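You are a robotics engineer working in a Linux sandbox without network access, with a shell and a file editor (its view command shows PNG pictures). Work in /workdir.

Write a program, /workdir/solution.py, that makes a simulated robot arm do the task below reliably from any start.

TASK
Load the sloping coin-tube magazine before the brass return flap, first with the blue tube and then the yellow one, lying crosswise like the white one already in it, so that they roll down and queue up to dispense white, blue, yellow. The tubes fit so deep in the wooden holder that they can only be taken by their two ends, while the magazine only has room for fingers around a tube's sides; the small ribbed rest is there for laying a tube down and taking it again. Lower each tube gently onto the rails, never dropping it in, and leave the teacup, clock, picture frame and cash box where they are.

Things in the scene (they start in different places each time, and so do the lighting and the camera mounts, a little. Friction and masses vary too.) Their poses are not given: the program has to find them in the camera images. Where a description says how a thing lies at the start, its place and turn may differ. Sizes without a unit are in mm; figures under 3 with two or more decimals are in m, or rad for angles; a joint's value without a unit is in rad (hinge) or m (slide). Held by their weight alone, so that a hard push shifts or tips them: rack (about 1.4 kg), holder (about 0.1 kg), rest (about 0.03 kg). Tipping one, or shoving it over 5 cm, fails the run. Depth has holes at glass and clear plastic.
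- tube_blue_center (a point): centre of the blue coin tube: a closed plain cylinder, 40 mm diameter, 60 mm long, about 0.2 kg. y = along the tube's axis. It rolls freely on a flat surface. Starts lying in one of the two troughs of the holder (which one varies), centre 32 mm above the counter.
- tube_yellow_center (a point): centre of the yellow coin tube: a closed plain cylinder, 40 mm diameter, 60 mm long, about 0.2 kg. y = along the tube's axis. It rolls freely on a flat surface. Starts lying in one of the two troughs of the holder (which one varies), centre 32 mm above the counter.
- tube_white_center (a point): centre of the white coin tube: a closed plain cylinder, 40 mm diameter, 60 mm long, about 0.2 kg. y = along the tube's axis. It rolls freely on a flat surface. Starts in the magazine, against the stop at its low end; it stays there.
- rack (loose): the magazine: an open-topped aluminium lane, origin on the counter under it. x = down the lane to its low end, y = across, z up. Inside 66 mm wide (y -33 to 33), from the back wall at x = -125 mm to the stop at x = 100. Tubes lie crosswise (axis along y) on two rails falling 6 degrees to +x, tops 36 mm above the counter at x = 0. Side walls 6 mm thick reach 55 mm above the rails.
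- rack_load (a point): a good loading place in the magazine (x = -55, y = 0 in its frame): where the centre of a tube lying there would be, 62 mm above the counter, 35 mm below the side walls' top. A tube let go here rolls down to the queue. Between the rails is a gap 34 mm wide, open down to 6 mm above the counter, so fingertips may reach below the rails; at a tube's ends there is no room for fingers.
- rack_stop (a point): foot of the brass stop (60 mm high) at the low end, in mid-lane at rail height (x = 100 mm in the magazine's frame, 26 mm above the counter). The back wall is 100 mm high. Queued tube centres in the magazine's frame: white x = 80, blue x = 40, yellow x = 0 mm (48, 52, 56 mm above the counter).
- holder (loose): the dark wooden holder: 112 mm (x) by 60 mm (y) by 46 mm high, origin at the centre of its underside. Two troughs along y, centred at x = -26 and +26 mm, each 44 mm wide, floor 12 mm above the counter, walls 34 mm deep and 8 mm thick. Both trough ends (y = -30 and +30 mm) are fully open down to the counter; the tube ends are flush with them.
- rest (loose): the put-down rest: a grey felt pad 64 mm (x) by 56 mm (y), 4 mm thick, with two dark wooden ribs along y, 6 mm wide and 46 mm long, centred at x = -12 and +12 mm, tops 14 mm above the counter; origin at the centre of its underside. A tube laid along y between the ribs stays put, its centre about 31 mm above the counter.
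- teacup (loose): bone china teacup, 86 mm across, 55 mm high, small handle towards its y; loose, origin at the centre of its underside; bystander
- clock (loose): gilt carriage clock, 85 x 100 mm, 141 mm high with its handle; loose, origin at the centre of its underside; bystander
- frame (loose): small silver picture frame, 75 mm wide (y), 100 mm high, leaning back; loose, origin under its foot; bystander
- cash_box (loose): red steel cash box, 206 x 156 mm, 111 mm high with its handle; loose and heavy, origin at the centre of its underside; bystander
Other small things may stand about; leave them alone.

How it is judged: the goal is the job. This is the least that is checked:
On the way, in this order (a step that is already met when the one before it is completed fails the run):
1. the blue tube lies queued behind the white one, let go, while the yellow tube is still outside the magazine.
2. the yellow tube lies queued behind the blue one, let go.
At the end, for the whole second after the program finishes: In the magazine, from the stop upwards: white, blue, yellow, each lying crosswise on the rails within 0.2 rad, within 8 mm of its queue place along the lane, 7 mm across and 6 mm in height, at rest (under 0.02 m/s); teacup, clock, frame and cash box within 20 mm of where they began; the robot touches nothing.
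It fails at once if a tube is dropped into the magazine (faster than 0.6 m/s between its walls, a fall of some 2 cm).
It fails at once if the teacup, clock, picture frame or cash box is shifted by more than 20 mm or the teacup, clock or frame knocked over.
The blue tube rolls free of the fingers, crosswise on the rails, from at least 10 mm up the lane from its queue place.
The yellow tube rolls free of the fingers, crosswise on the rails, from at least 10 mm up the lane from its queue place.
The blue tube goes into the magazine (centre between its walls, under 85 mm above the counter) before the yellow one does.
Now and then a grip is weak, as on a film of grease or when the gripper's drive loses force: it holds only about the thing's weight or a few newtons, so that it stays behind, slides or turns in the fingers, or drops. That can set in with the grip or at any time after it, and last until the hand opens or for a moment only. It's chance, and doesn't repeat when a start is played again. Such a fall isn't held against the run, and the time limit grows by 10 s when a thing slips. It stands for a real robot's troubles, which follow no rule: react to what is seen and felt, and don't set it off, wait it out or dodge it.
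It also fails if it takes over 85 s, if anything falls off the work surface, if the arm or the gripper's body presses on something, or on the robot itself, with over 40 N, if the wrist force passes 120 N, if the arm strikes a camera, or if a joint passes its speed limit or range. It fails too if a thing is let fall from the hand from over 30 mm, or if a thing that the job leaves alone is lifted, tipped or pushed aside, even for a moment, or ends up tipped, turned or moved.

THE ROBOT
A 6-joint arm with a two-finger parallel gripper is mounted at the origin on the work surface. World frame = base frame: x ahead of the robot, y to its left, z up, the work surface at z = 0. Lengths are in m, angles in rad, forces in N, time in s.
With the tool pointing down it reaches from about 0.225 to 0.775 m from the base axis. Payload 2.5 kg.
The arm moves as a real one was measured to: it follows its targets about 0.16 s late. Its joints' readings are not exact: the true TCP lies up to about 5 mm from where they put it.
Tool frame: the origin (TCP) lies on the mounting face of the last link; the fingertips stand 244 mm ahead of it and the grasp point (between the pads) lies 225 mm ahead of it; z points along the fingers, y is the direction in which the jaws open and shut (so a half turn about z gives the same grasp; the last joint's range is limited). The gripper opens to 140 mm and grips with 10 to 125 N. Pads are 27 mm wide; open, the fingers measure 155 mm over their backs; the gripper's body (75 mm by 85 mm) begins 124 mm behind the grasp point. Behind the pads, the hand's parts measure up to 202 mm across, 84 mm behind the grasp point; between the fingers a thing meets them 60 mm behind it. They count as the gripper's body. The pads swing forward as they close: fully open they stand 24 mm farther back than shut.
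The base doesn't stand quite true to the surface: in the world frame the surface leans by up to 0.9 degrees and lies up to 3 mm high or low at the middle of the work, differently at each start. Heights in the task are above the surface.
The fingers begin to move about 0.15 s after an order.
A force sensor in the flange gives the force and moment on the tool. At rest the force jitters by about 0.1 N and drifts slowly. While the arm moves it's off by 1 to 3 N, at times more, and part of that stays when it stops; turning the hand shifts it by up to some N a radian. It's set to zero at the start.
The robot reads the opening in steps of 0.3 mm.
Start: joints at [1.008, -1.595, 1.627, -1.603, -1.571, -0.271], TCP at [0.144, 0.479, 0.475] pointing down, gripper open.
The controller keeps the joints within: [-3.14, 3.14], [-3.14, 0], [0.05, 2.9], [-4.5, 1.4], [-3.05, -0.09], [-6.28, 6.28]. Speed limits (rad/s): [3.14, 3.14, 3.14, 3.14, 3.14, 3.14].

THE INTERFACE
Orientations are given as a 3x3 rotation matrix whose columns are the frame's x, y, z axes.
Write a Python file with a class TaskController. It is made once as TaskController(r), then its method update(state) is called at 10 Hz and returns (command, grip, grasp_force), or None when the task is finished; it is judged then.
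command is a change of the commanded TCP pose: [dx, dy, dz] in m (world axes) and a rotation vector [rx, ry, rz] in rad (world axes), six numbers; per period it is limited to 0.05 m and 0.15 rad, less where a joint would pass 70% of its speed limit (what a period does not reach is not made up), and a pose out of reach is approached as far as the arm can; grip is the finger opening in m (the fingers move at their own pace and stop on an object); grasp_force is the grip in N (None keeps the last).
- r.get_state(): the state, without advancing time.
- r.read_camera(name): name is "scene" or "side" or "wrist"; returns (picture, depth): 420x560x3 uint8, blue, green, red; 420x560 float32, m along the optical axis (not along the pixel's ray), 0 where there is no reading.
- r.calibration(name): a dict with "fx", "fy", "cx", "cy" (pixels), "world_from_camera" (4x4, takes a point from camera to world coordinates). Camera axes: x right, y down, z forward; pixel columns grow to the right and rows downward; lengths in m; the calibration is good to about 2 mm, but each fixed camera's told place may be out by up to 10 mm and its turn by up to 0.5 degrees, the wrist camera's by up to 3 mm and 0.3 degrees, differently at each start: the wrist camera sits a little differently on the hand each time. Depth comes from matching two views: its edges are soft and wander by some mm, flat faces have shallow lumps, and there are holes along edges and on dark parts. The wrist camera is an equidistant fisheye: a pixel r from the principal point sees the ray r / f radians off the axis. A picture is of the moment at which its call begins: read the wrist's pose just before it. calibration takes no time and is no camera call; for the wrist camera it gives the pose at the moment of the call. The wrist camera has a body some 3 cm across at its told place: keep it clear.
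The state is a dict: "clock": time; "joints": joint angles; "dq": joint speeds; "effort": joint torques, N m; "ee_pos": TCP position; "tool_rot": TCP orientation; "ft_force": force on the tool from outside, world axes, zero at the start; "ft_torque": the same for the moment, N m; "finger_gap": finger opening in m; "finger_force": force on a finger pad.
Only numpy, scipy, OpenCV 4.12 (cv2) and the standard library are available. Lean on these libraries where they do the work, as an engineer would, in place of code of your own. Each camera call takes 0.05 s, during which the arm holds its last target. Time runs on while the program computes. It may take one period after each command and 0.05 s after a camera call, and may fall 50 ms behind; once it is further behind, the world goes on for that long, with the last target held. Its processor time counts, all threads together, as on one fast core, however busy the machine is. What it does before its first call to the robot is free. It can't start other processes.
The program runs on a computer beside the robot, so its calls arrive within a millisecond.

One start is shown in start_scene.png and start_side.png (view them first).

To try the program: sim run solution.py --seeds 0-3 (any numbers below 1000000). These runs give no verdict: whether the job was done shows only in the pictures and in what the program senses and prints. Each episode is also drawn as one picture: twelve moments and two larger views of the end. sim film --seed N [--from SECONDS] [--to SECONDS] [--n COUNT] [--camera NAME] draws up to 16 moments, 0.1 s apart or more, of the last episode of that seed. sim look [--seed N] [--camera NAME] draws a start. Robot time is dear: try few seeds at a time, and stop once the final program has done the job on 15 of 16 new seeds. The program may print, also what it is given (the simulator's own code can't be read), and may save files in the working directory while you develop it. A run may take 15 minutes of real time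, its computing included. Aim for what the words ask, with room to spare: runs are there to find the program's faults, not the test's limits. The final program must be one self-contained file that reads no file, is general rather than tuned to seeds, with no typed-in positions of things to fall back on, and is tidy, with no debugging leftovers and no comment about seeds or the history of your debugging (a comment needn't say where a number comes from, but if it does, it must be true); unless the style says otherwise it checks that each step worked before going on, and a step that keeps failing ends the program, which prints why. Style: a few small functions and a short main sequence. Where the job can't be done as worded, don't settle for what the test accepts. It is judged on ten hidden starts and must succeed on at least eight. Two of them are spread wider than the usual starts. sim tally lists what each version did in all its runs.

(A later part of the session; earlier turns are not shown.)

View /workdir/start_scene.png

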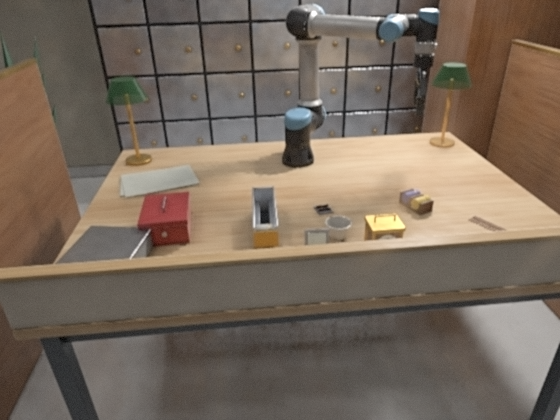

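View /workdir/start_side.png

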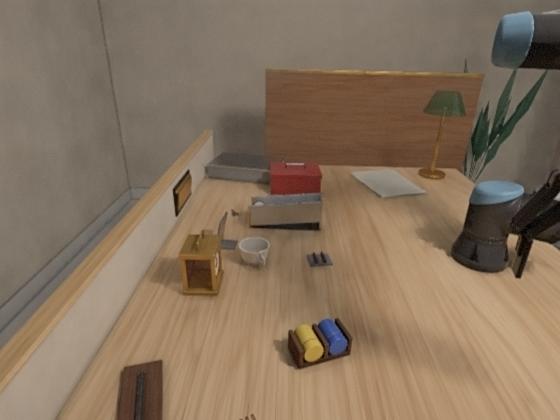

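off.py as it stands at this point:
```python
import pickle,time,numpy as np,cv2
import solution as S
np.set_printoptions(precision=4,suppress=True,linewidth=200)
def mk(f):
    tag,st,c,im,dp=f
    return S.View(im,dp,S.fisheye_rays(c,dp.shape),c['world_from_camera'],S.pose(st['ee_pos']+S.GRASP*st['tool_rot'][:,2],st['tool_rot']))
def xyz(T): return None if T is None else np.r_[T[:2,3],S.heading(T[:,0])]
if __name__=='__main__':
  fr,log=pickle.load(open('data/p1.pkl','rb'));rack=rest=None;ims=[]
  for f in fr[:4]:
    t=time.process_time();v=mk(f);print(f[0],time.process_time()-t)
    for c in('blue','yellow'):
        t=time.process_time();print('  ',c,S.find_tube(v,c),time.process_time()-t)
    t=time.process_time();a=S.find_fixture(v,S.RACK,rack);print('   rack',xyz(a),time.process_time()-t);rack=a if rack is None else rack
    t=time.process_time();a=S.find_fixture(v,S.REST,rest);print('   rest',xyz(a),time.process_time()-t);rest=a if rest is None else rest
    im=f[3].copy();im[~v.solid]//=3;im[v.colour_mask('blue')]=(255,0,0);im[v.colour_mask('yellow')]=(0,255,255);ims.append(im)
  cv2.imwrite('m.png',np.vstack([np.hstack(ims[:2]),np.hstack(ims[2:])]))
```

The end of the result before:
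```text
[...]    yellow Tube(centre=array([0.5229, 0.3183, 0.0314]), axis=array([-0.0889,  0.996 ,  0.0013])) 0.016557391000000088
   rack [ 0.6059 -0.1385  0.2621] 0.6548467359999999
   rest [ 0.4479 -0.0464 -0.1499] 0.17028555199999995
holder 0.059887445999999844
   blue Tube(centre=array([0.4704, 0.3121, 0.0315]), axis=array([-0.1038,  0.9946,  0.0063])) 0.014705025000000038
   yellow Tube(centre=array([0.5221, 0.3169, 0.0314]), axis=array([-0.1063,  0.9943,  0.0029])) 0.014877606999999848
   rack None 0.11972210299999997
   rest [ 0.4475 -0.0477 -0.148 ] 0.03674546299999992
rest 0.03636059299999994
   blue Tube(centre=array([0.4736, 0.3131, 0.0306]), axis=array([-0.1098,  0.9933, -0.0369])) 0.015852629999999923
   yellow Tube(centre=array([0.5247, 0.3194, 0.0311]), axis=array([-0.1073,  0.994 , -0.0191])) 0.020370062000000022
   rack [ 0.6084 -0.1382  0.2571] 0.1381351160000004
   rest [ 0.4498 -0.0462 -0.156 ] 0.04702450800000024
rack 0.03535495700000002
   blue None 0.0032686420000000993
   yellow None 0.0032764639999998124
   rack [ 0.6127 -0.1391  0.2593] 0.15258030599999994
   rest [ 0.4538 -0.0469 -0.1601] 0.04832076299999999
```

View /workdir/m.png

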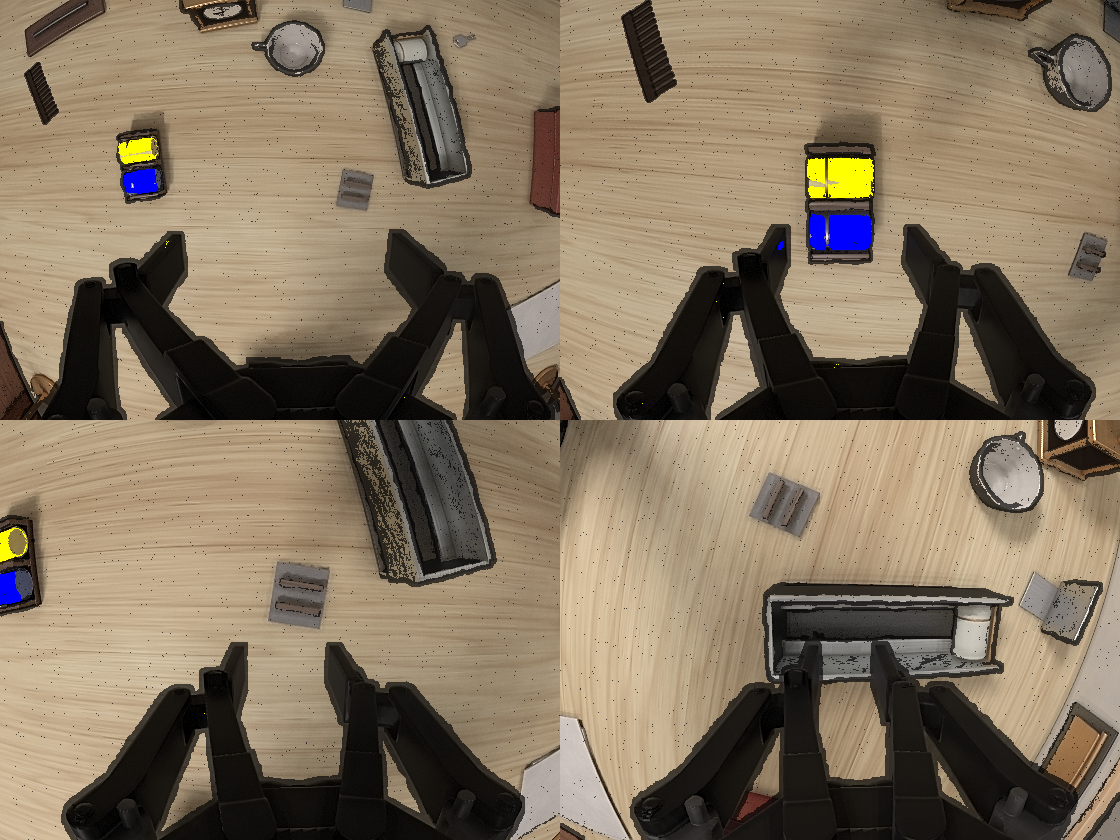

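```bash
cd /workdir; cat > mkdev.sh <<'E'
#!/bin/bash
cat solution.py devtail.py $1 > dev.py
E
chmod +x mkdev.sh; cat > devtail.py <<'E'

import pickle, os
np.set_printoptions(precision=4,suppress=True,linewidth=200)
class _R:
    def __init__(s,r): s.r=r; s.fr=[]
    def get_state(s): s.st=s.r.get_state(); return s.st
    def calibration(s,n): s.c=s.r.calibration(n); return s.c
    def read_camera(s,n):
        im,dp=s.r.read_camera(n); s.fr.append((n,s.st,s.c,im,dp)); return im,dp
_TC=TaskController
class TaskController(_TC):
    def __init__(s,r):
        global _ARM
        s.rr=_R(r); s.log=[]; super().__init__(s.rr); _ARM=s.arm
    def update(s,st):
        try: out=super().update(st)
        except Exception:
            import traceback; print(traceback.format_exc()); out=None
        s.log.append((st,s.arm.hand.copy(),s.arm.grip,np.linalg.inv(s.arm.counter)@s.arm.measured()))
        if out is None:
            n='/workdir/data/r%d.pkl'%round(s.rr.fr[0][2]['fx']*1000); pickle.dump((s.rr.fr,s.log),open(n,'wb')); print(n)
        return out
_ht=held_tube
def held_tube(*a):
    t=_ht(*a); print('  %.1f held'%_ARM.state['clock'],(t.centre*1000).round(1),t.axis,'gap %.4f ff %.1f'%(_ARM.state['finger_gap'],_ARM.state['finger_force'])); return t
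_ff=find_fixture
def find_fixture(v,b,near=None):
    T=_ff(v,b,near); print('  %.1f'%_ARM.state['clock'],'rack' if b is RACK else 'rest',None if T is None else np.r_[T[:2,3],heading(T[:,0])]); return T
_cg=choose_grasp
def choose_grasp(arm,v,t):
    g=_cg(arm,v,t); print('  %.1f grasp'%_ARM.state['clock'],t.centre,t.axis,g.width,round(g.opening,3)); return g
_td=Arm.touch_down
def _td2(s,*a):
    z=s.hand[2,3]; f=s.state['ft_force']; ok=yield from _td(s,*a); print('  %.1f touch'%s.state['clock'],ok,'after %.1f mm'%((z-s.hand[2,3])*1000),(s.state['ft_force']-f).round(1)); return ok
Arm.touch_down=_td2
_q=Scene.queued
def _q2(s,t,c):
    r=_q(s,t,c)
    if s.in_rack(t): print('  in rack',c,(to_inner(s.rack,t.centre)*1000).round(1),t.axis@s.rack[:3,:3],r)
    return r
Scene.queued=_q2
E
./mkdev.sh; sim run dev.py --seeds 1
```

```text
seed 1: ran (50.55 s, 1.0 s of it while the program computed)
  peaks (forces smoothed over 0.04 s; joint_speed as a share of its limit): {'wrist_N': 6.0, 'joint_speed': 0.58}
  printed:
      2.3 rack [ 0.6063 -0.1386  0.2631]
      2.3 rest [ 0.4481 -0.0462 -0.1529]
      4.8 grasp [0.4705 0.3125 0.0315] [-0.1014  0.9948 -0.004 ] 0.06 0.084
      9.7 held [ 0.2  0.9 -0. ] [ 0.0043  1.     -0.0032] gap 0.0590 ff 36.1
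      9.7 rest [ 0.4502 -0.0454 -0.1504]
      12.6 touch True after 2.6 mm [0.2 0.9 8.2]
      15.9 grasp [ 0.4517 -0.0491  0.0314] [0.1597 0.9872 0.001 ] 0.04 0.064
      20.1 held [ 1.3 -0.1  0.4] [1.     0.0017 0.0028] gap 0.0383 ff 34.8
      20.1 rack [ 0.6125 -0.1393  0.2606]
      23.0 touch True after 4.1 mm [-0.6  1.3  9.3]
      in rack blue [40.6 -1.7 51.5] [ 0.0031  0.9999 -0.0115] True
      in rack blue [40.6 -1.7 51.5] [ 0.0031  0.9999 -0.0115] True
    25.4 s, the blue tube is queued
      28.1 grasp [0.5216 0.3183 0.0316] [-0.1045  0.9945  0.0022] 0.06 0.084
      33.5 held [0.7 0.7 0.1] [0.0043 1.     0.0051] gap 0.0590 ff 36.1
      33.5 rest [ 0.4495 -0.0453 -0.1492]
      36.5 touch True after 2.6 mm [-0.3  0.2  6.6]
      39.7 grasp [ 0.4513 -0.0475  0.0313] [0.1557 0.9878 0.0105] 0.04 0.064
      44.0 held [ 0.3 -0.1  0.3] [ 1.      0.0011 -0.0058] gap 0.0383 ff 34.9
      44.0 rack [ 0.613  -0.1389  0.2617]
      46.8 touch True after 4.1 mm [-0.1  0.5  7.5]
      in rack yellow [ 1.  -2.8 55.9] [-0.012   0.9999 -0.0052] True
      in rack yellow [ 1.  -2.8 55.9] [-0.012   0.9999 -0.0052] True
    49.1 s, the yellow tube is queued
    /workdir/data/r325192.pkl
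seed 1 drawn, picture: /workdir/pics/film_3_1.png
1 run
```

View /workdir/pics/film_3_1.png

```bash
cd /workdir; cat > show.py <<'E'
import sys
from off import *
fr,log=pickle.load(open(sys.argv[1],'rb'));ims=[]
idx=[int(a) for a in sys.argv[2:]] or range(len(fr))
for i in idx:
    f=fr[i];v=mk(f);im=f[3].copy()
    for c,col in(('blue',(255,255,0)),('yellow',(0,0,255))):
        cs,_=cv2.findContours(v.colour_mask(c).astype(np.uint8),cv2.RETR_LIST,cv2.CHAIN_APPROX_NONE);cv2.drawContours(im,cs,-1,col,1)
    im=im[80:360,120:460].copy() if len(sys.argv)>2 else cv2.resize(im,(400,300))
    if len(sys.argv)>2: im=cv2.resize(im,None,fx=1.5,fy=1.5)
    cv2.putText(im,'%d t=%.1f'%(i,f[1]['clock']),(5,20),0,.6,(255,255,255),2);ims.append(im)
n=4 if len(sys.argv)>2 else 5
while len(ims)%n: ims.append(ims[0]*0)
cv2.imwrite('m.png',np.vstack([np.hstack(ims[i:i+n]) for i in range(0,len(ims),n)]))
E
python3 show.py data/r325192.pkl 3 4 6 7 12 13 15 16
cat > lg.py <<'E'
import sys,pickle,numpy as np
np.set_printoptions(precision=1,suppress=True,linewidth=200)
fr,log=pickle.load(open(sys.argv[1],'rb'))
for st,h,g,m in log:
    if float(sys.argv[2])<=st['clock']<=float(sys.argv[3]): print('%.2f'%st['clock'],h[:3,3]*1000,'z %.1f'%(m[2,3]*1000),st['ft_force'],'%.0f %.1f %.1f'%(g*1000,st['finger_gap']*1000,st['finger_force']))
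E
python3 lg.py data/r325192.pkl 4.5 26
```

View /workdir/m.png

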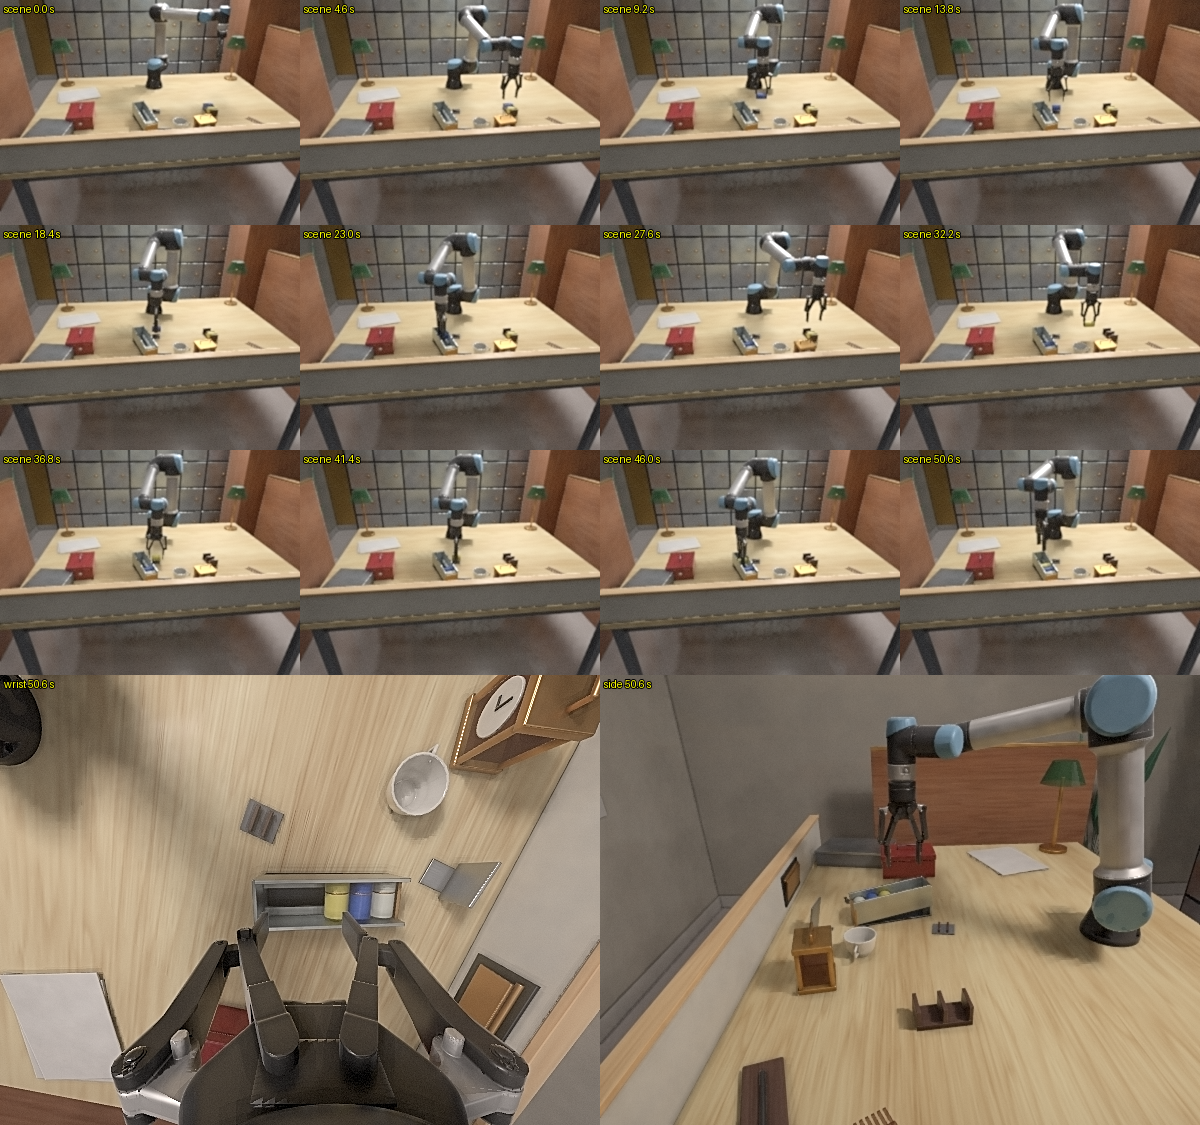

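```text
4.58 [471.4 311.9 101.4] z 102.3 [-7.5 -0.2  0.3] 85 84.9 0.0
4.68 [471.6 311.5 101.5] z 101.8 [-7.7 -0.1  0.1] 85 84.9 0.0
4.83 [470.5 312.5 101.5] z 101.6 [-7.9 -0.2  0.5] 84 84.9 0.0
5.03 [470.5 312.5 101.5] z 101.5 [-7.7 -0.5  0.6] 84 84.9 0.0
5.13 [470.5 312.5 101.5] z 101.5 [-7.3  0.2  0.8] 84 84.1 0.0
5.23 [470.5 312.5  99.1] z 101.5 [-7.6  0.7  0.9] 84 84.1 0.0
5.33 [470.5 312.5  92.7] z 101.4 [-7.9  0.5  0.8] 84 84.1 0.0
5.43 [470.5 312.5  83.4] z 99.6 [-7.6 -0.5  0.9] 84 84.1 0.0
5.53 [470.5 312.5  72.3] z 95.0 [-7.1  0.1  1.4] 84 84.1 0.0
5.63 [470.5 312.5  60.7] z 87.3 [-7.5  0.5  0.9] 84 84.1 0.0
5.73 [470.5 312.5  49.7] z 77.4 [-8.1  0.9  0.9] 84 84.1 0.0
5.83 [470.5 312.5  40.4] z 66.4 [-7.5 -0.   0.4] 84 84.1 0.0
5.93 [470.5 312.5  33.9] z 55.5 [-7.9  0.2 -0.1] 84 84.1 0.0
6.03 [470.5 312.5  31.5] z 45.6 [-7.7 -1.1  1.1] 84 84.1 0.0
6.13 [470.5 312.5  31.5] z 38.1 [-7.5  0.5 -0.6] 84 84.1 0.0
6.23 [470.5 312.5  31.5] z 33.8 [-8.3  0.7 -0.3] 84 84.1 0.0
6.33 [470.5 312.5  31.5] z 32.1 [-8.8  0.7 -0.2] 84 84.1 0.0
6.43 [470.5 312.5  31.5] z 31.7 [-8.2  0.7  0.4] 0 84.1 0.0
6.53 [470.5 312.5  31.5] z 31.6 [-8.5  0.3 -0. ] 0 84.1 0.0
6.63 [470.5 312.5  31.5] z 31.6 [-8.2  0.4 -0.1] 0 74.1 0.0
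6.73 [470.5 312.5  31.5] z 31.8 [-8.6 -0.4  2.8] 0 59.0 36.5
6.83 [470.5 312.5  36.2] z 31.7 [-8.4 -0.3  2.9] 0 59.0 36.5
6.93 [470.5 312.5  48. ] z 32.0 [-8.6  0.2 -3.1] 0 59.0 36.1
7.03 [470.5 312.5  63.3] z 34.9 [-7.4 -0.2 -3.9] 0 59.0 36.1
7.13 [470.5 312.5  78.5] z 43.3 [-8.6  0.8 -2.4] 0 59.0 36.1
7.23 [470.5 312.5  90.3] z 56.1 [-7.7 -0.8 -3.9] 0 59.0 36.1
7.33 [470.5 312.5  95. ] z 70.4 [-8.4 -0.3 -1.9] 0 59.0 36.0
7.43 [470.1 310.   95. ] z 82.9 [-7.8  0.2 -1.6] 0 59.0 36.0
7.53 [468.7 302.7  95. ] z 90.6 [-8.1  0.1 -2.2] 0 59.0 36.0
7.63 [466.5 291.1  95. ] z 93.6 [-7.4  0.7 -2.5] 0 59.0 36.0
7.73 [463.6 275.9  95. ] z 94.4 [-7.7  0.5 -1.3] 0 59.0 36.0
7.83 [460.1 257.5  95. ] z 94.7 [-8.8  1.5 -1.6] 0 59.0 36.0
7.93 [456.1 236.5  95. ] z 94.8 [-7.7 -0.1 -1.6] 0 59.0 36.0
8.03 [451.7 213.4  95. ] z 94.9 [-9.   1.9 -2.3] 0 59.0 36.0
8.13 [447.  188.7  95. ] z 94.9 [-7.2  1.3 -2.3] 0 59.0 36.0
8.23 [442.1 162.9  95. ] z 95.0 [-8.7  1.9 -3.5] 0 59.0 36.1
8.33 [437.1 136.6  95. ] z 95.0 [-8.7  0.4 -2.3] 0 59.0 36.1
8.43 [432.1 110.3  95. ] z 95.0 [-7.9  1.1 -2.7] 0 59.0 36.1
8.53 [427.2  84.5  95. ] z 95.0 [-9.7  0.9 -2.6] 0 59.0 36.1
8.63 [422.5  59.8  95. ] z 95.0 [-9.   1.4 -2.2] 0 59.0 36.1
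8.73 [418.1  36.7  95. ] z 95.0 [-7.5  0.2 -3.3] 0 59.0 36.1
8.83 [414.1  15.7  95. ] z 95.0 [-8.3 -0.2 -2.3] 0 59.0 36.1
8.93 [410.6  -2.7  95. ] z 94.9 [-10.1   1.   -4.4] 0 59.0 36.1
9.03 [407.7 -17.9  95. ] z 94.9 [-8.9  0.1 -3.2] 0 59.0 36.1
9.13 [405.5 -29.5  95. ] z 94.9 [-9.5  0.8 -1.6] 0 59.0 36.1
9.23 [404.1 -36.8  95. ] z 94.9 [-8.4  0.9 -1.9] 0 59.0 36.1
9.33 [403.7 -39.3  95. ] z 94.9 [-9.4  0.4 -2. ] 0 59.0 36.1
9.43 [403.7 -39.3  95. ] z 94.8 [-9.2  0.5 -2.3] 0 59.0 36.1
9.53 [403.7 -39.3  95. ] z 94.8 [-9.8  1.  -2.4] 0 59.0 36.1
9.63 [403.7 -39.3  95. ] z 94.8 [-9.1  1.5 -2.2] 0 59.0 36.1
9.73 [408.4 -39.3  96.7] z 96.5 [-9.   1.6 -1.7] 0 59.0 36.1
9.94 [419.9 -40.8  96.7] z 96.5 [-10.1   1.5  -2.2] 0 59.0 36.1
10.04 [433.7 -42.5  96.7] z 96.6 [-9.4  0.8 -1.8] 0 59.0 36.1
10.14 [445.3 -43.9  96.7] z 96.7 [-9.   0.2 -1.5] 0 59.0 36.1
10.24 [450.2 -44.6  96.7] z 96.8 [-9.4  0.9 -1.5] 0 59.0 36.1
10.34 [450.2 -44.6  96.7] z 96.7 [-7.8  0.1 -2.1] 0 59.0 36.1
10.44 [450.2 -44.6  96.7] z 96.6 [-8.4  0.9 -1.2] 0 59.0 36.1
10.54 [450.2 -44.6  95.2] z 96.5 [-9.2  1.3 -2.6] 0 59.0 36.1
10.64 [450.2 -44.6  91.3] z 96.4 [-9.   1.  -2.5] 0 59.0 36.1
10.74 [450.2 -44.6  85.4] z 95.3 [-8.7  1.1 -2.1] 0 59.0 36.0
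10.84 [450.2 -44.6  78.1] z 92.5 [-9.2  1.6 -1.6] 0 59.0 36.0
10.94 [450.2 -44.6  70. ] z 87.6 [-9.   1.6 -1.4] 0 59.0 36.0
11.04 [450.2 -44.6  61.6] z 81.2 [-9.7  0.7 -1.7] 0 59.0 36.1
11.14 [450.2 -44.6  53.5] z 73.7 [-9.1  0.9 -2.9] 0 59.0 36.1
11.24 [450.2 -44.6  46.3] z 65.7 [-9.6  1.4 -2.3] 0 59.0 36.1
11.34 [450.2 -44.6  40.4] z 57.6 [-9.4  2.2 -2.1] 0 59.0 36.1
11.44 [450.2 -44.6  36.4] z 50.0 [-9.4 -0.2 -2.8] 0 59.0 36.1
11.54 [450.2 -44.6  35. ] z 43.6 [-9.9  0.8 -2.3] 0 59.0 36.1
11.64 [450.2 -44.6  35. ] z 38.9 [-9.2  0.4 -2.6] 0 59.0 36.1
11.74 [450.2 -44.6  35. ] z 36.2 [-8.8  0.7 -2.7] 0 59.0 36.1
11.84 [450.2 -44.6  35. ] z 35.2 [-9.6  0.2 -2.3] 0 59.0 36.1
11.94 [450.2 -44.6  34.3] z 34.9 [-9.4  0.4 -2.5] 0 59.0 36.1
12.04 [450.2 -44.6  33.6] z 34.8 [-8.8  0.3 -2.4] 0 59.0 36.1
12.14 [450.2 -44.6  32.9] z 34.4 [-9.4  0.6 -2.6] 0 59.0 36.1
12.24 [450.2 -44.6  32.2] z 33.7 [-9.3  0.7 -2. ] 0 59.0 36.1
12.34 [450.2 -44.6  31.5] z 33.1 [-9.1  0.3 -2.3] 0 59.0 36.1
12.44 [450.2 -44.6  30.8] z 32.4 [-9.2  0.4 -1.6] 0 59.0 36.1
12.54 [450.  -44.5  32.4] z 31.9 [-8.7  0.9  2.5] 0 59.0 36.3
12.64 [450.  -44.5  32.4] z 31.7 [-9.2  1.4  5.7] 80 59.0 36.7
12.74 [450.  -44.5  32.4] z 31.9 [-9.5  0.6 -0.4] 80 59.0 36.2
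12.84 [450.  -44.5  32.4] z 32.1 [-9.3  1.2  0.8] 80 68.9 0.0
12.94 [450.  -44.5  32.4] z 32.3 [-9.3  1.1  0.6] 80 79.9 0.0
13.04 [450.  -44.5  37. ] z 32.3 [-9.4  1.1  0.7] 80 79.9 0.0
13.14 [450.  -44.5  48.6] z 32.7 [-9.4  1.3  0.7] 80 79.9 0.0
13.24 [450.  -44.5  63.7] z 36.0 [-8.6  1.3 -0.6] 80 79.9 0.0
13.34 [450.  -44.5  78.8] z 44.3 [-8.3  0.7 -1. ] 80 79.9 0.0
13.44 [450.  -44.5  90.4] z 56.9 [-10.1   0.5  -1. ] 80 79.9 0.0
13.54 [450.  -44.5  95. ] z 70.9 [-9.5  1.1  0.2] 80 79.9 0.0
13.64 [450.  -44.5  95.1] z 83.3 [-8.8  0.9 -0.1] 85 79.9 0.0
13.74 [450.  -44.5  95.2] z 90.9 [-8.6  0.9  0.9] 85 79.9 0.0
13.84 [450.  -44.6  95.5] z 93.8 [-8.8  1.1 -1.1] 85 84.6 0.0
13.94 [450.  -44.6  95.8] z 94.8 [-9.1  1.  -0.8] 85 84.9 0.0
14.04 [450.  -44.7  96.3] z 95.3 [-8.3  0.   0.6] 85 84.9 0.0
14.14 [450.  -44.8  96.7] z 95.7 [-8.2  0.4  0.2] 85 84.9 0.0
14.24 [450.1 -44.8  97.2] z 96.1 [-7.6 -0.1  1. ] 85 84.9 0.0
14.34 [450.1 -44.9  97.7] z 96.5 [-7.6 -0.8  0.6] 85 84.9 0.0
14.44 [450.1 -45.   98.3] z 97.0 [-6.7 -0.2 -1.6] 85 84.9 0.0
14.54 [450.1 -45.1  98.8] z 97.5 [-4.8 -0.  -0.2] 85 84.9 0.0
14.64 [450.2 -45.2  99.3] z 98.0 [-4.1 -0.5  0.9] 85 84.9 0.0
14.74 [450.2 -45.2  99.7] z 98.5 [-3.2 -1.6  0.3] 85 84.9 0.0
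14.84 [450.2 -45.3 100.2] z 99.0 [-1.9  0.1  0.4] 85 84.9 0.0
14.94 [450.2 -45.4 100.5] z 99.5 [-2.2 -1.1 -0.7] 85 84.9 0.0
15.04 [450.2 -45.4 100.8] z 99.9 [-0.7 -0.3 -0.4] 85 84.9 0.0
15.14 [450.2 -45.4 100.9] z 100.3 [ 0.  -0.5  0.2] 85 84.9 0.0
15.24 [450.2 -45.4 101. ] z 100.6 [ 0.8  0.9 -1.2] 85 84.9 0.0
15.34 [450.2 -45.4 101. ] z 100.8 [ 1.1  0.4 -1.1] 85 84.9 0.0
15.44 [450.2 -45.4 101. ] z 100.9 [1.5 0.7 0.4] 85 84.9 0.0
15.54 [450.2 -45.4 101. ] z 101.0 [ 1.2  0.8 -0.5] 85 84.9 0.0
15.64 [450.2 -45.4 101. ] z 101.0 [ 0.8  0.7 -0.6] 85 84.9 0.0
15.74 [450.4 -45.7 100.7] z 100.7 [ 0.9  1.  -0.6] 85 84.9 0.0
15.89 [451.  -47.4 100.7] z 100.7 [ 0.7  0.9 -0.9] 64 84.9 0.0
16.12 [451.7 -49.1 100.7] z 100.7 [ 0.7  0.9 -0.9] 64 84.9 0.0
16.22 [451.7 -49.1 100.7] z 100.7 [ 0.4  0.7 -0.4] 64 75.2 0.0
16.32 [451.7 -49.1 100.7] z 100.7 [ 1.1  1.7 -0. ] 64 63.9 0.0
16.42 [451.7 -49.1  98.3] z 100.7 [ 0.9  1.1 -0.3] 64 63.9 0.0
16.52 [451.7 -49.1  91.9] z 100.5 [0.4 1.  0. ] 64 63.9 0.0
16.62 [451.7 -49.1  82.7] z 98.8 [1.1 1.6 0.9] 64 63.9 0.0
16.72 [451.7 -49.1  71.8] z 94.1 [0.5 1.3 0.9] 64 63.9 0.0
16.82 [451.7 -49.1  60.3] z 86.6 [0.5 1.5 0.1] 64 63.9 0.0
16.92 [451.7 -49.1  49.4] z 76.8 [1.7 0.7 0.8] 64 63.9 0.0
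17.02 [451.7 -49.1  40.2] z 66.0 [1.3 0.8 0.5] 64 63.9 0.0
17.12 [451.7 -49.1  33.8] z 55.1 [ 1.1  1.3 -0.3] 64 63.9 0.0
17.22 [451.7 -49.1  31.4] z 45.4 [ 0.9  1.4 -0.8] 64 63.9 0.0
17.32 [451.7 -49.1  31.4] z 38.0 [ 1.6  0.6 -1.2] 64 63.9 0.0
17.42 [451.7 -49.1  31.4] z 33.8 [ 0.9  1.  -0.6] 64 63.9 0.0
17.52 [451.7 -49.1  31.4] z 32.1 [ 1.5  0.9 -0.1] 64 63.9 0.0
17.62 [451.7 -49.1  31.4] z 31.6 [1.  1.3 0.1] 0 63.9 0.0
17.72 [451.7 -49.1  31.4] z 31.5 [1.2 1.3 0. ] 0 63.9 0.0
17.82 [451.7 -49.1  31.4] z 31.5 [ 0.9  1.2 -0.1] 0 54.0 0.0
17.92 [451.7 -49.1  31.4] z 31.6 [0.9 1.6 3.3] 0 38.3 35.3
18.02 [451.7 -49.1  36.3] z 31.6 [0.5 1.4 3.2] 0 38.3 35.3
18.12 [451.7 -49.1  49. ] z 31.9 [ 1.7  0.8 -2.5] 0 38.3 34.9
18.22 [451.7 -49.1  67.1] z 35.1 [ 1.1  0.5 -2.8] 0 38.3 34.9
18.32 [451.7 -49.1  87.8] z 44.3 [ 1.5  1.3 -4.2] 0 38.3 34.9
18.42 [451.7 -49.1 108.5] z 59.1 [ 0.8  0.6 -3.5] 0 38.3 34.9
18.52 [451.7 -49.1 126.6] z 77.7 [ 0.8  1.6 -1.9] 0 38.3 34.9
18.62 [451.7 -49.1 139.4] z 97.6 [ 1.2  1.5 -2.4] 0 38.3 34.9
18.72 [451.7 -49.1 144.2] z 116.2 [ 1.1 -0.6 -2.3] 0 38.3 34.9
18.82 [455.2 -52.7 144.2] z 130.9 [ 0.7  0.4 -1.6] 0 38.3 34.9
18.92 [464.5 -62.2 144.2] z 139.4 [ 0.6  0.9 -1.5] 0 38.3 34.9
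19.02 [478.  -76.  144.2] z 142.7 [-0.2  1.7 -2.4] 0 38.3 34.9
19.12 [494.  -92.4 144.2] z 143.8 [-0.4  1.6 -3.2] 0 38.3 34.9
19.22 [ 510.9 -109.6  144.2] z 144.2 [ 1.1  1.8 -2.2] 0 38.3 34.8
19.32 [ 526.9 -126.   144.2] z 144.4 [ 1.8  1.4 -2.4] 0 38.3 34.8
19.42 [ 540.4 -139.8  144.2] z 144.4 [ 1.8  2.6 -2.3] 0 38.3 34.8
19.52 [ 549.7 -149.4  144.2] z 144.4 [ 2.1  3.2 -2.7] 0 38.3 34.8
19.62 [ 553.2 -152.9  144.2] z 144.3 [ 1.6  2.6 -2.1] 0 38.3 34.8
19.72 [ 553.2 -152.9  144.2] z 144.1 [ 2.3  2.5 -2.4] 0 38.3 34.8
19.82 [ 553.2 -152.9  144.2] z 143.9 [ 3.7  2.4 -2.6] 0 38.3 34.8
19.92 [ 553.2 -152.9  144.2] z 143.9 [ 2.9  3.2 -2.4] 0 38.3 34.8
20.02 [ 553.2 -152.9  144.2] z 143.9 [ 2.5  3.6 -2.7] 0 38.3 34.8
20.12 [ 556.6 -153.8  143.6] z 143.4 [ 2.3  3.8 -2.7] 0 38.3 34.8
20.32 [ 559.8 -154.8  143.6] z 143.4 [ 2.1  3.9 -2.9] 0 38.3 34.8
20.43 [ 559.8 -154.8  143.6] z 143.4 [ 3.2  4.3 -3.7] 0 38.3 34.8
20.52 [ 559.8 -154.8  143.6] z 143.4 [ 3.1  3.6 -2.3] 0 38.3 34.8
20.62 [ 559.8 -154.8  142.3] z 143.3 [ 2.7  2.5 -2.6] 0 38.3 34.8
20.73 [ 559.8 -154.8  138.7] z 143.2 [ 2.4  2.5 -1.9] 0 38.3 34.8
20.82 [ 559.8 -154.8  133.2] z 142.3 [ 2.4  2.9 -1.6] 0 38.3 34.8
20.93 [ 559.8 -154.8  126.2] z 139.7 [ 2.5  2.9 -2. ] 0 38.3 34.8
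21.02 [ 559.8 -154.8  118.1] z 135.2 [ 3.   3.6 -1.9] 0 38.3 34.8
21.12 [ 559.8 -154.8  109.5] z 129.1 [ 2.6  3.7 -2.1] 0 38.3 34.8
21.23 [ 559.8 -154.8  100.6] z 121.7 [ 2.2  3.1 -3.2] 0 38.3 34.8
21.32 [ 559.8 -154.8   91.9] z 113.5 [ 2.6  3.4 -2.4] 0 38.3 34.8
21.43 [ 559.8 -154.8   83.8] z 104.8 [ 2.8  3.4 -2. ] 0 38.3 34.8
21.52 [ 559.8 -154.8   76.8] z 96.2 [ 2.6  3.6 -2.5] 0 38.3 34.8
21.62 [ 559.8 -154.8   71.3] z 87.9 [ 2.   2.5 -3.2] 0 38.3 34.8
21.73 [ 559.8 -154.8   67.7] z 80.5 [ 2.5  2.7 -1.4] 0 38.3 34.8
21.82 [ 559.8 -154.8   66.4] z 74.4 [ 2.8  4.  -1.5] 0 38.3 34.8
21.93 [ 559.8 -154.8   66.4] z 70.0 [ 1.9  2.9 -3.1] 0 38.3 34.8
22.02 [ 559.8 -154.8   66.4] z 67.4 [ 2.3  3.3 -3.1] 0 38.3 34.8
22.12 [ 559.8 -154.8   65.7] z 66.5 [ 2.6  3.5 -3. ] 0 38.3 34.8
22.23 [ 559.8 -154.8   65. ] z 66.2 [ 3.   3.2 -2.4] 0 38.3 34.8
22.32 [ 559.8 -154.8   64.3] z 65.7 [ 2.7  3.7 -2.9] 0 38.3 34.8
22.43 [ 559.8 -154.8   63.6] z 65.1 [ 2.7  3.4 -2.7] 0 38.3 34.8
22.52 [ 559.8 -154.8   62.9] z 64.4 [ 2.4  3.1 -1.9] 0 38.3 34.8
22.62 [ 559.8 -154.8   62.2] z 63.7 [ 2.   3.5 -1.9] 0 38.3 34.8
22.73 [ 559.8 -154.8   61.5] z 63.0 [ 3.   3.7 -2.2] 0 38.3 34.8
22.82 [ 559.8 -154.8   60.8] z 62.3 [ 3.1  3.6 -2.1] 0 38.3 34.8
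22.93 [ 559.6 -154.7   62.3] z 61.9 [2.7 4.5 4.2] 0 38.3 35.3
23.02 [ 559.6 -154.7   62.3] z 61.8 [1.9 4.7 6.4] 52 38.3 35.6
23.12 [ 559.6 -154.7   62.3] z 62.0 [ 2.9  3.8 -0.6] 52 38.3 35.0
23.23 [ 559.6 -154.7   62.3] z 62.1 [3.3 3.9 0.5] 52 47.9 0.0
23.32 [ 559.6 -154.7   62.3] z 62.3 [2.6 3.9 0.3] 52 51.9 0.0
23.43 [ 559.6 -154.7   65.7] z 62.3 [2.9 4.1 0.5] 52 51.9 0.0
23.52 [ 559.6 -154.7   74.5] z 62.6 [ 3.1  4.  -0.1] 52 51.9 0.1
23.62 [ 559.6 -154.7   86.9] z 64.9 [ 2.9  3.1 -0.6] 52 51.9 0.1
23.73 [ 559.6 -154.7  101.2] z 71.3 [ 1.6  3.2 -1.6] 52 51.9 0.1
23.82 [ 559.6 -154.7  115.4] z 81.5 [ 4.2  2.4 -0.8] 52 51.9 0.0
23.93 [ 559.6 -154.7  127.9] z 94.3 [ 3.   3.2 -0.6] 52 51.9 0.0
24.02 [ 559.6 -154.7  136.7] z 108.1 [ 3.   4.5 -0.7] 52 51.9 0.0
24.12 [ 559.6 -154.7  140. ] z 120.9 [2.7 3.1 0.6] 52 51.9 0.0
24.23 [ 559.6 -154.7  144.9] z 131.0 [2.3 4.  0.5] 52 51.9 0.0
24.32 [ 559.6 -154.7  155.8] z 137.3 [3.  3.1 0. ] 52 51.9 0.0
24.43 [ 559.6 -154.7  166.6] z 142.8 [ 3.1  3.1 -1.3] 52 51.9 0.0
24.52 [ 559.6 -154.7  171.5] z 151.2 [ 3.8  3.6 -1.7] 52 51.9 0.0
24.62 [ 559.6 -154.7  171.5] z 160.8 [ 2.4  4.  -0.8] 85 51.9 0.0
24.73 [ 559.6 -154.7  171.5] z 167.7 [3.  4.1 0.7] 85 51.9 0.0
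24.82 [ 559.6 -154.7  171.5] z 170.4 [ 2.6  3.9 -0.2] 85 61.8 0.0
24.93 [ 559.6 -154.7  171.5] z 171.2 [ 2.6  3.5 -0.3] 85 84.4 0.0
25.02 [ 559.6 -154.7  171.5] z 171.4 [ 3.1  3.5 -0.1] 85 84.9 0.0
25.12 [ 559.6 -154.7  171.5] z 171.5 [ 2.7  3.5 -0.4] 85 84.9 0.0
25.23 [ 559.6 -154.6  171.5] z 171.5 [ 2.7  3.3 -0.3] 85 84.9 0.0
25.38 [ 559.4 -151.5  171.3] z 171.5 [ 2.7  3.4 -0.5] 85 84.9 0.0
25.52 [ 558.7 -142.6  170.7] z 171.5 [ 3.1  3.  -0.5] 85 84.9 0.0
25.62 [ 557.6 -128.4  169.8] z 171.3 [ 3.3  2.2 -0.5] 85 84.9 0.0
25.73 [ 556.1 -109.7  168.7] z 170.8 [ 3.3  1.2 -0.4] 85 84.9 0.0
25.82 [554.4 -87.  167.2] z 170.2 [2.9 2.4 0.6] 85 84.9 0.0
25.93 [552.4 -60.9 165.6] z 169.1 [3.6 2.4 0.5] 85 84.9 0.0
```

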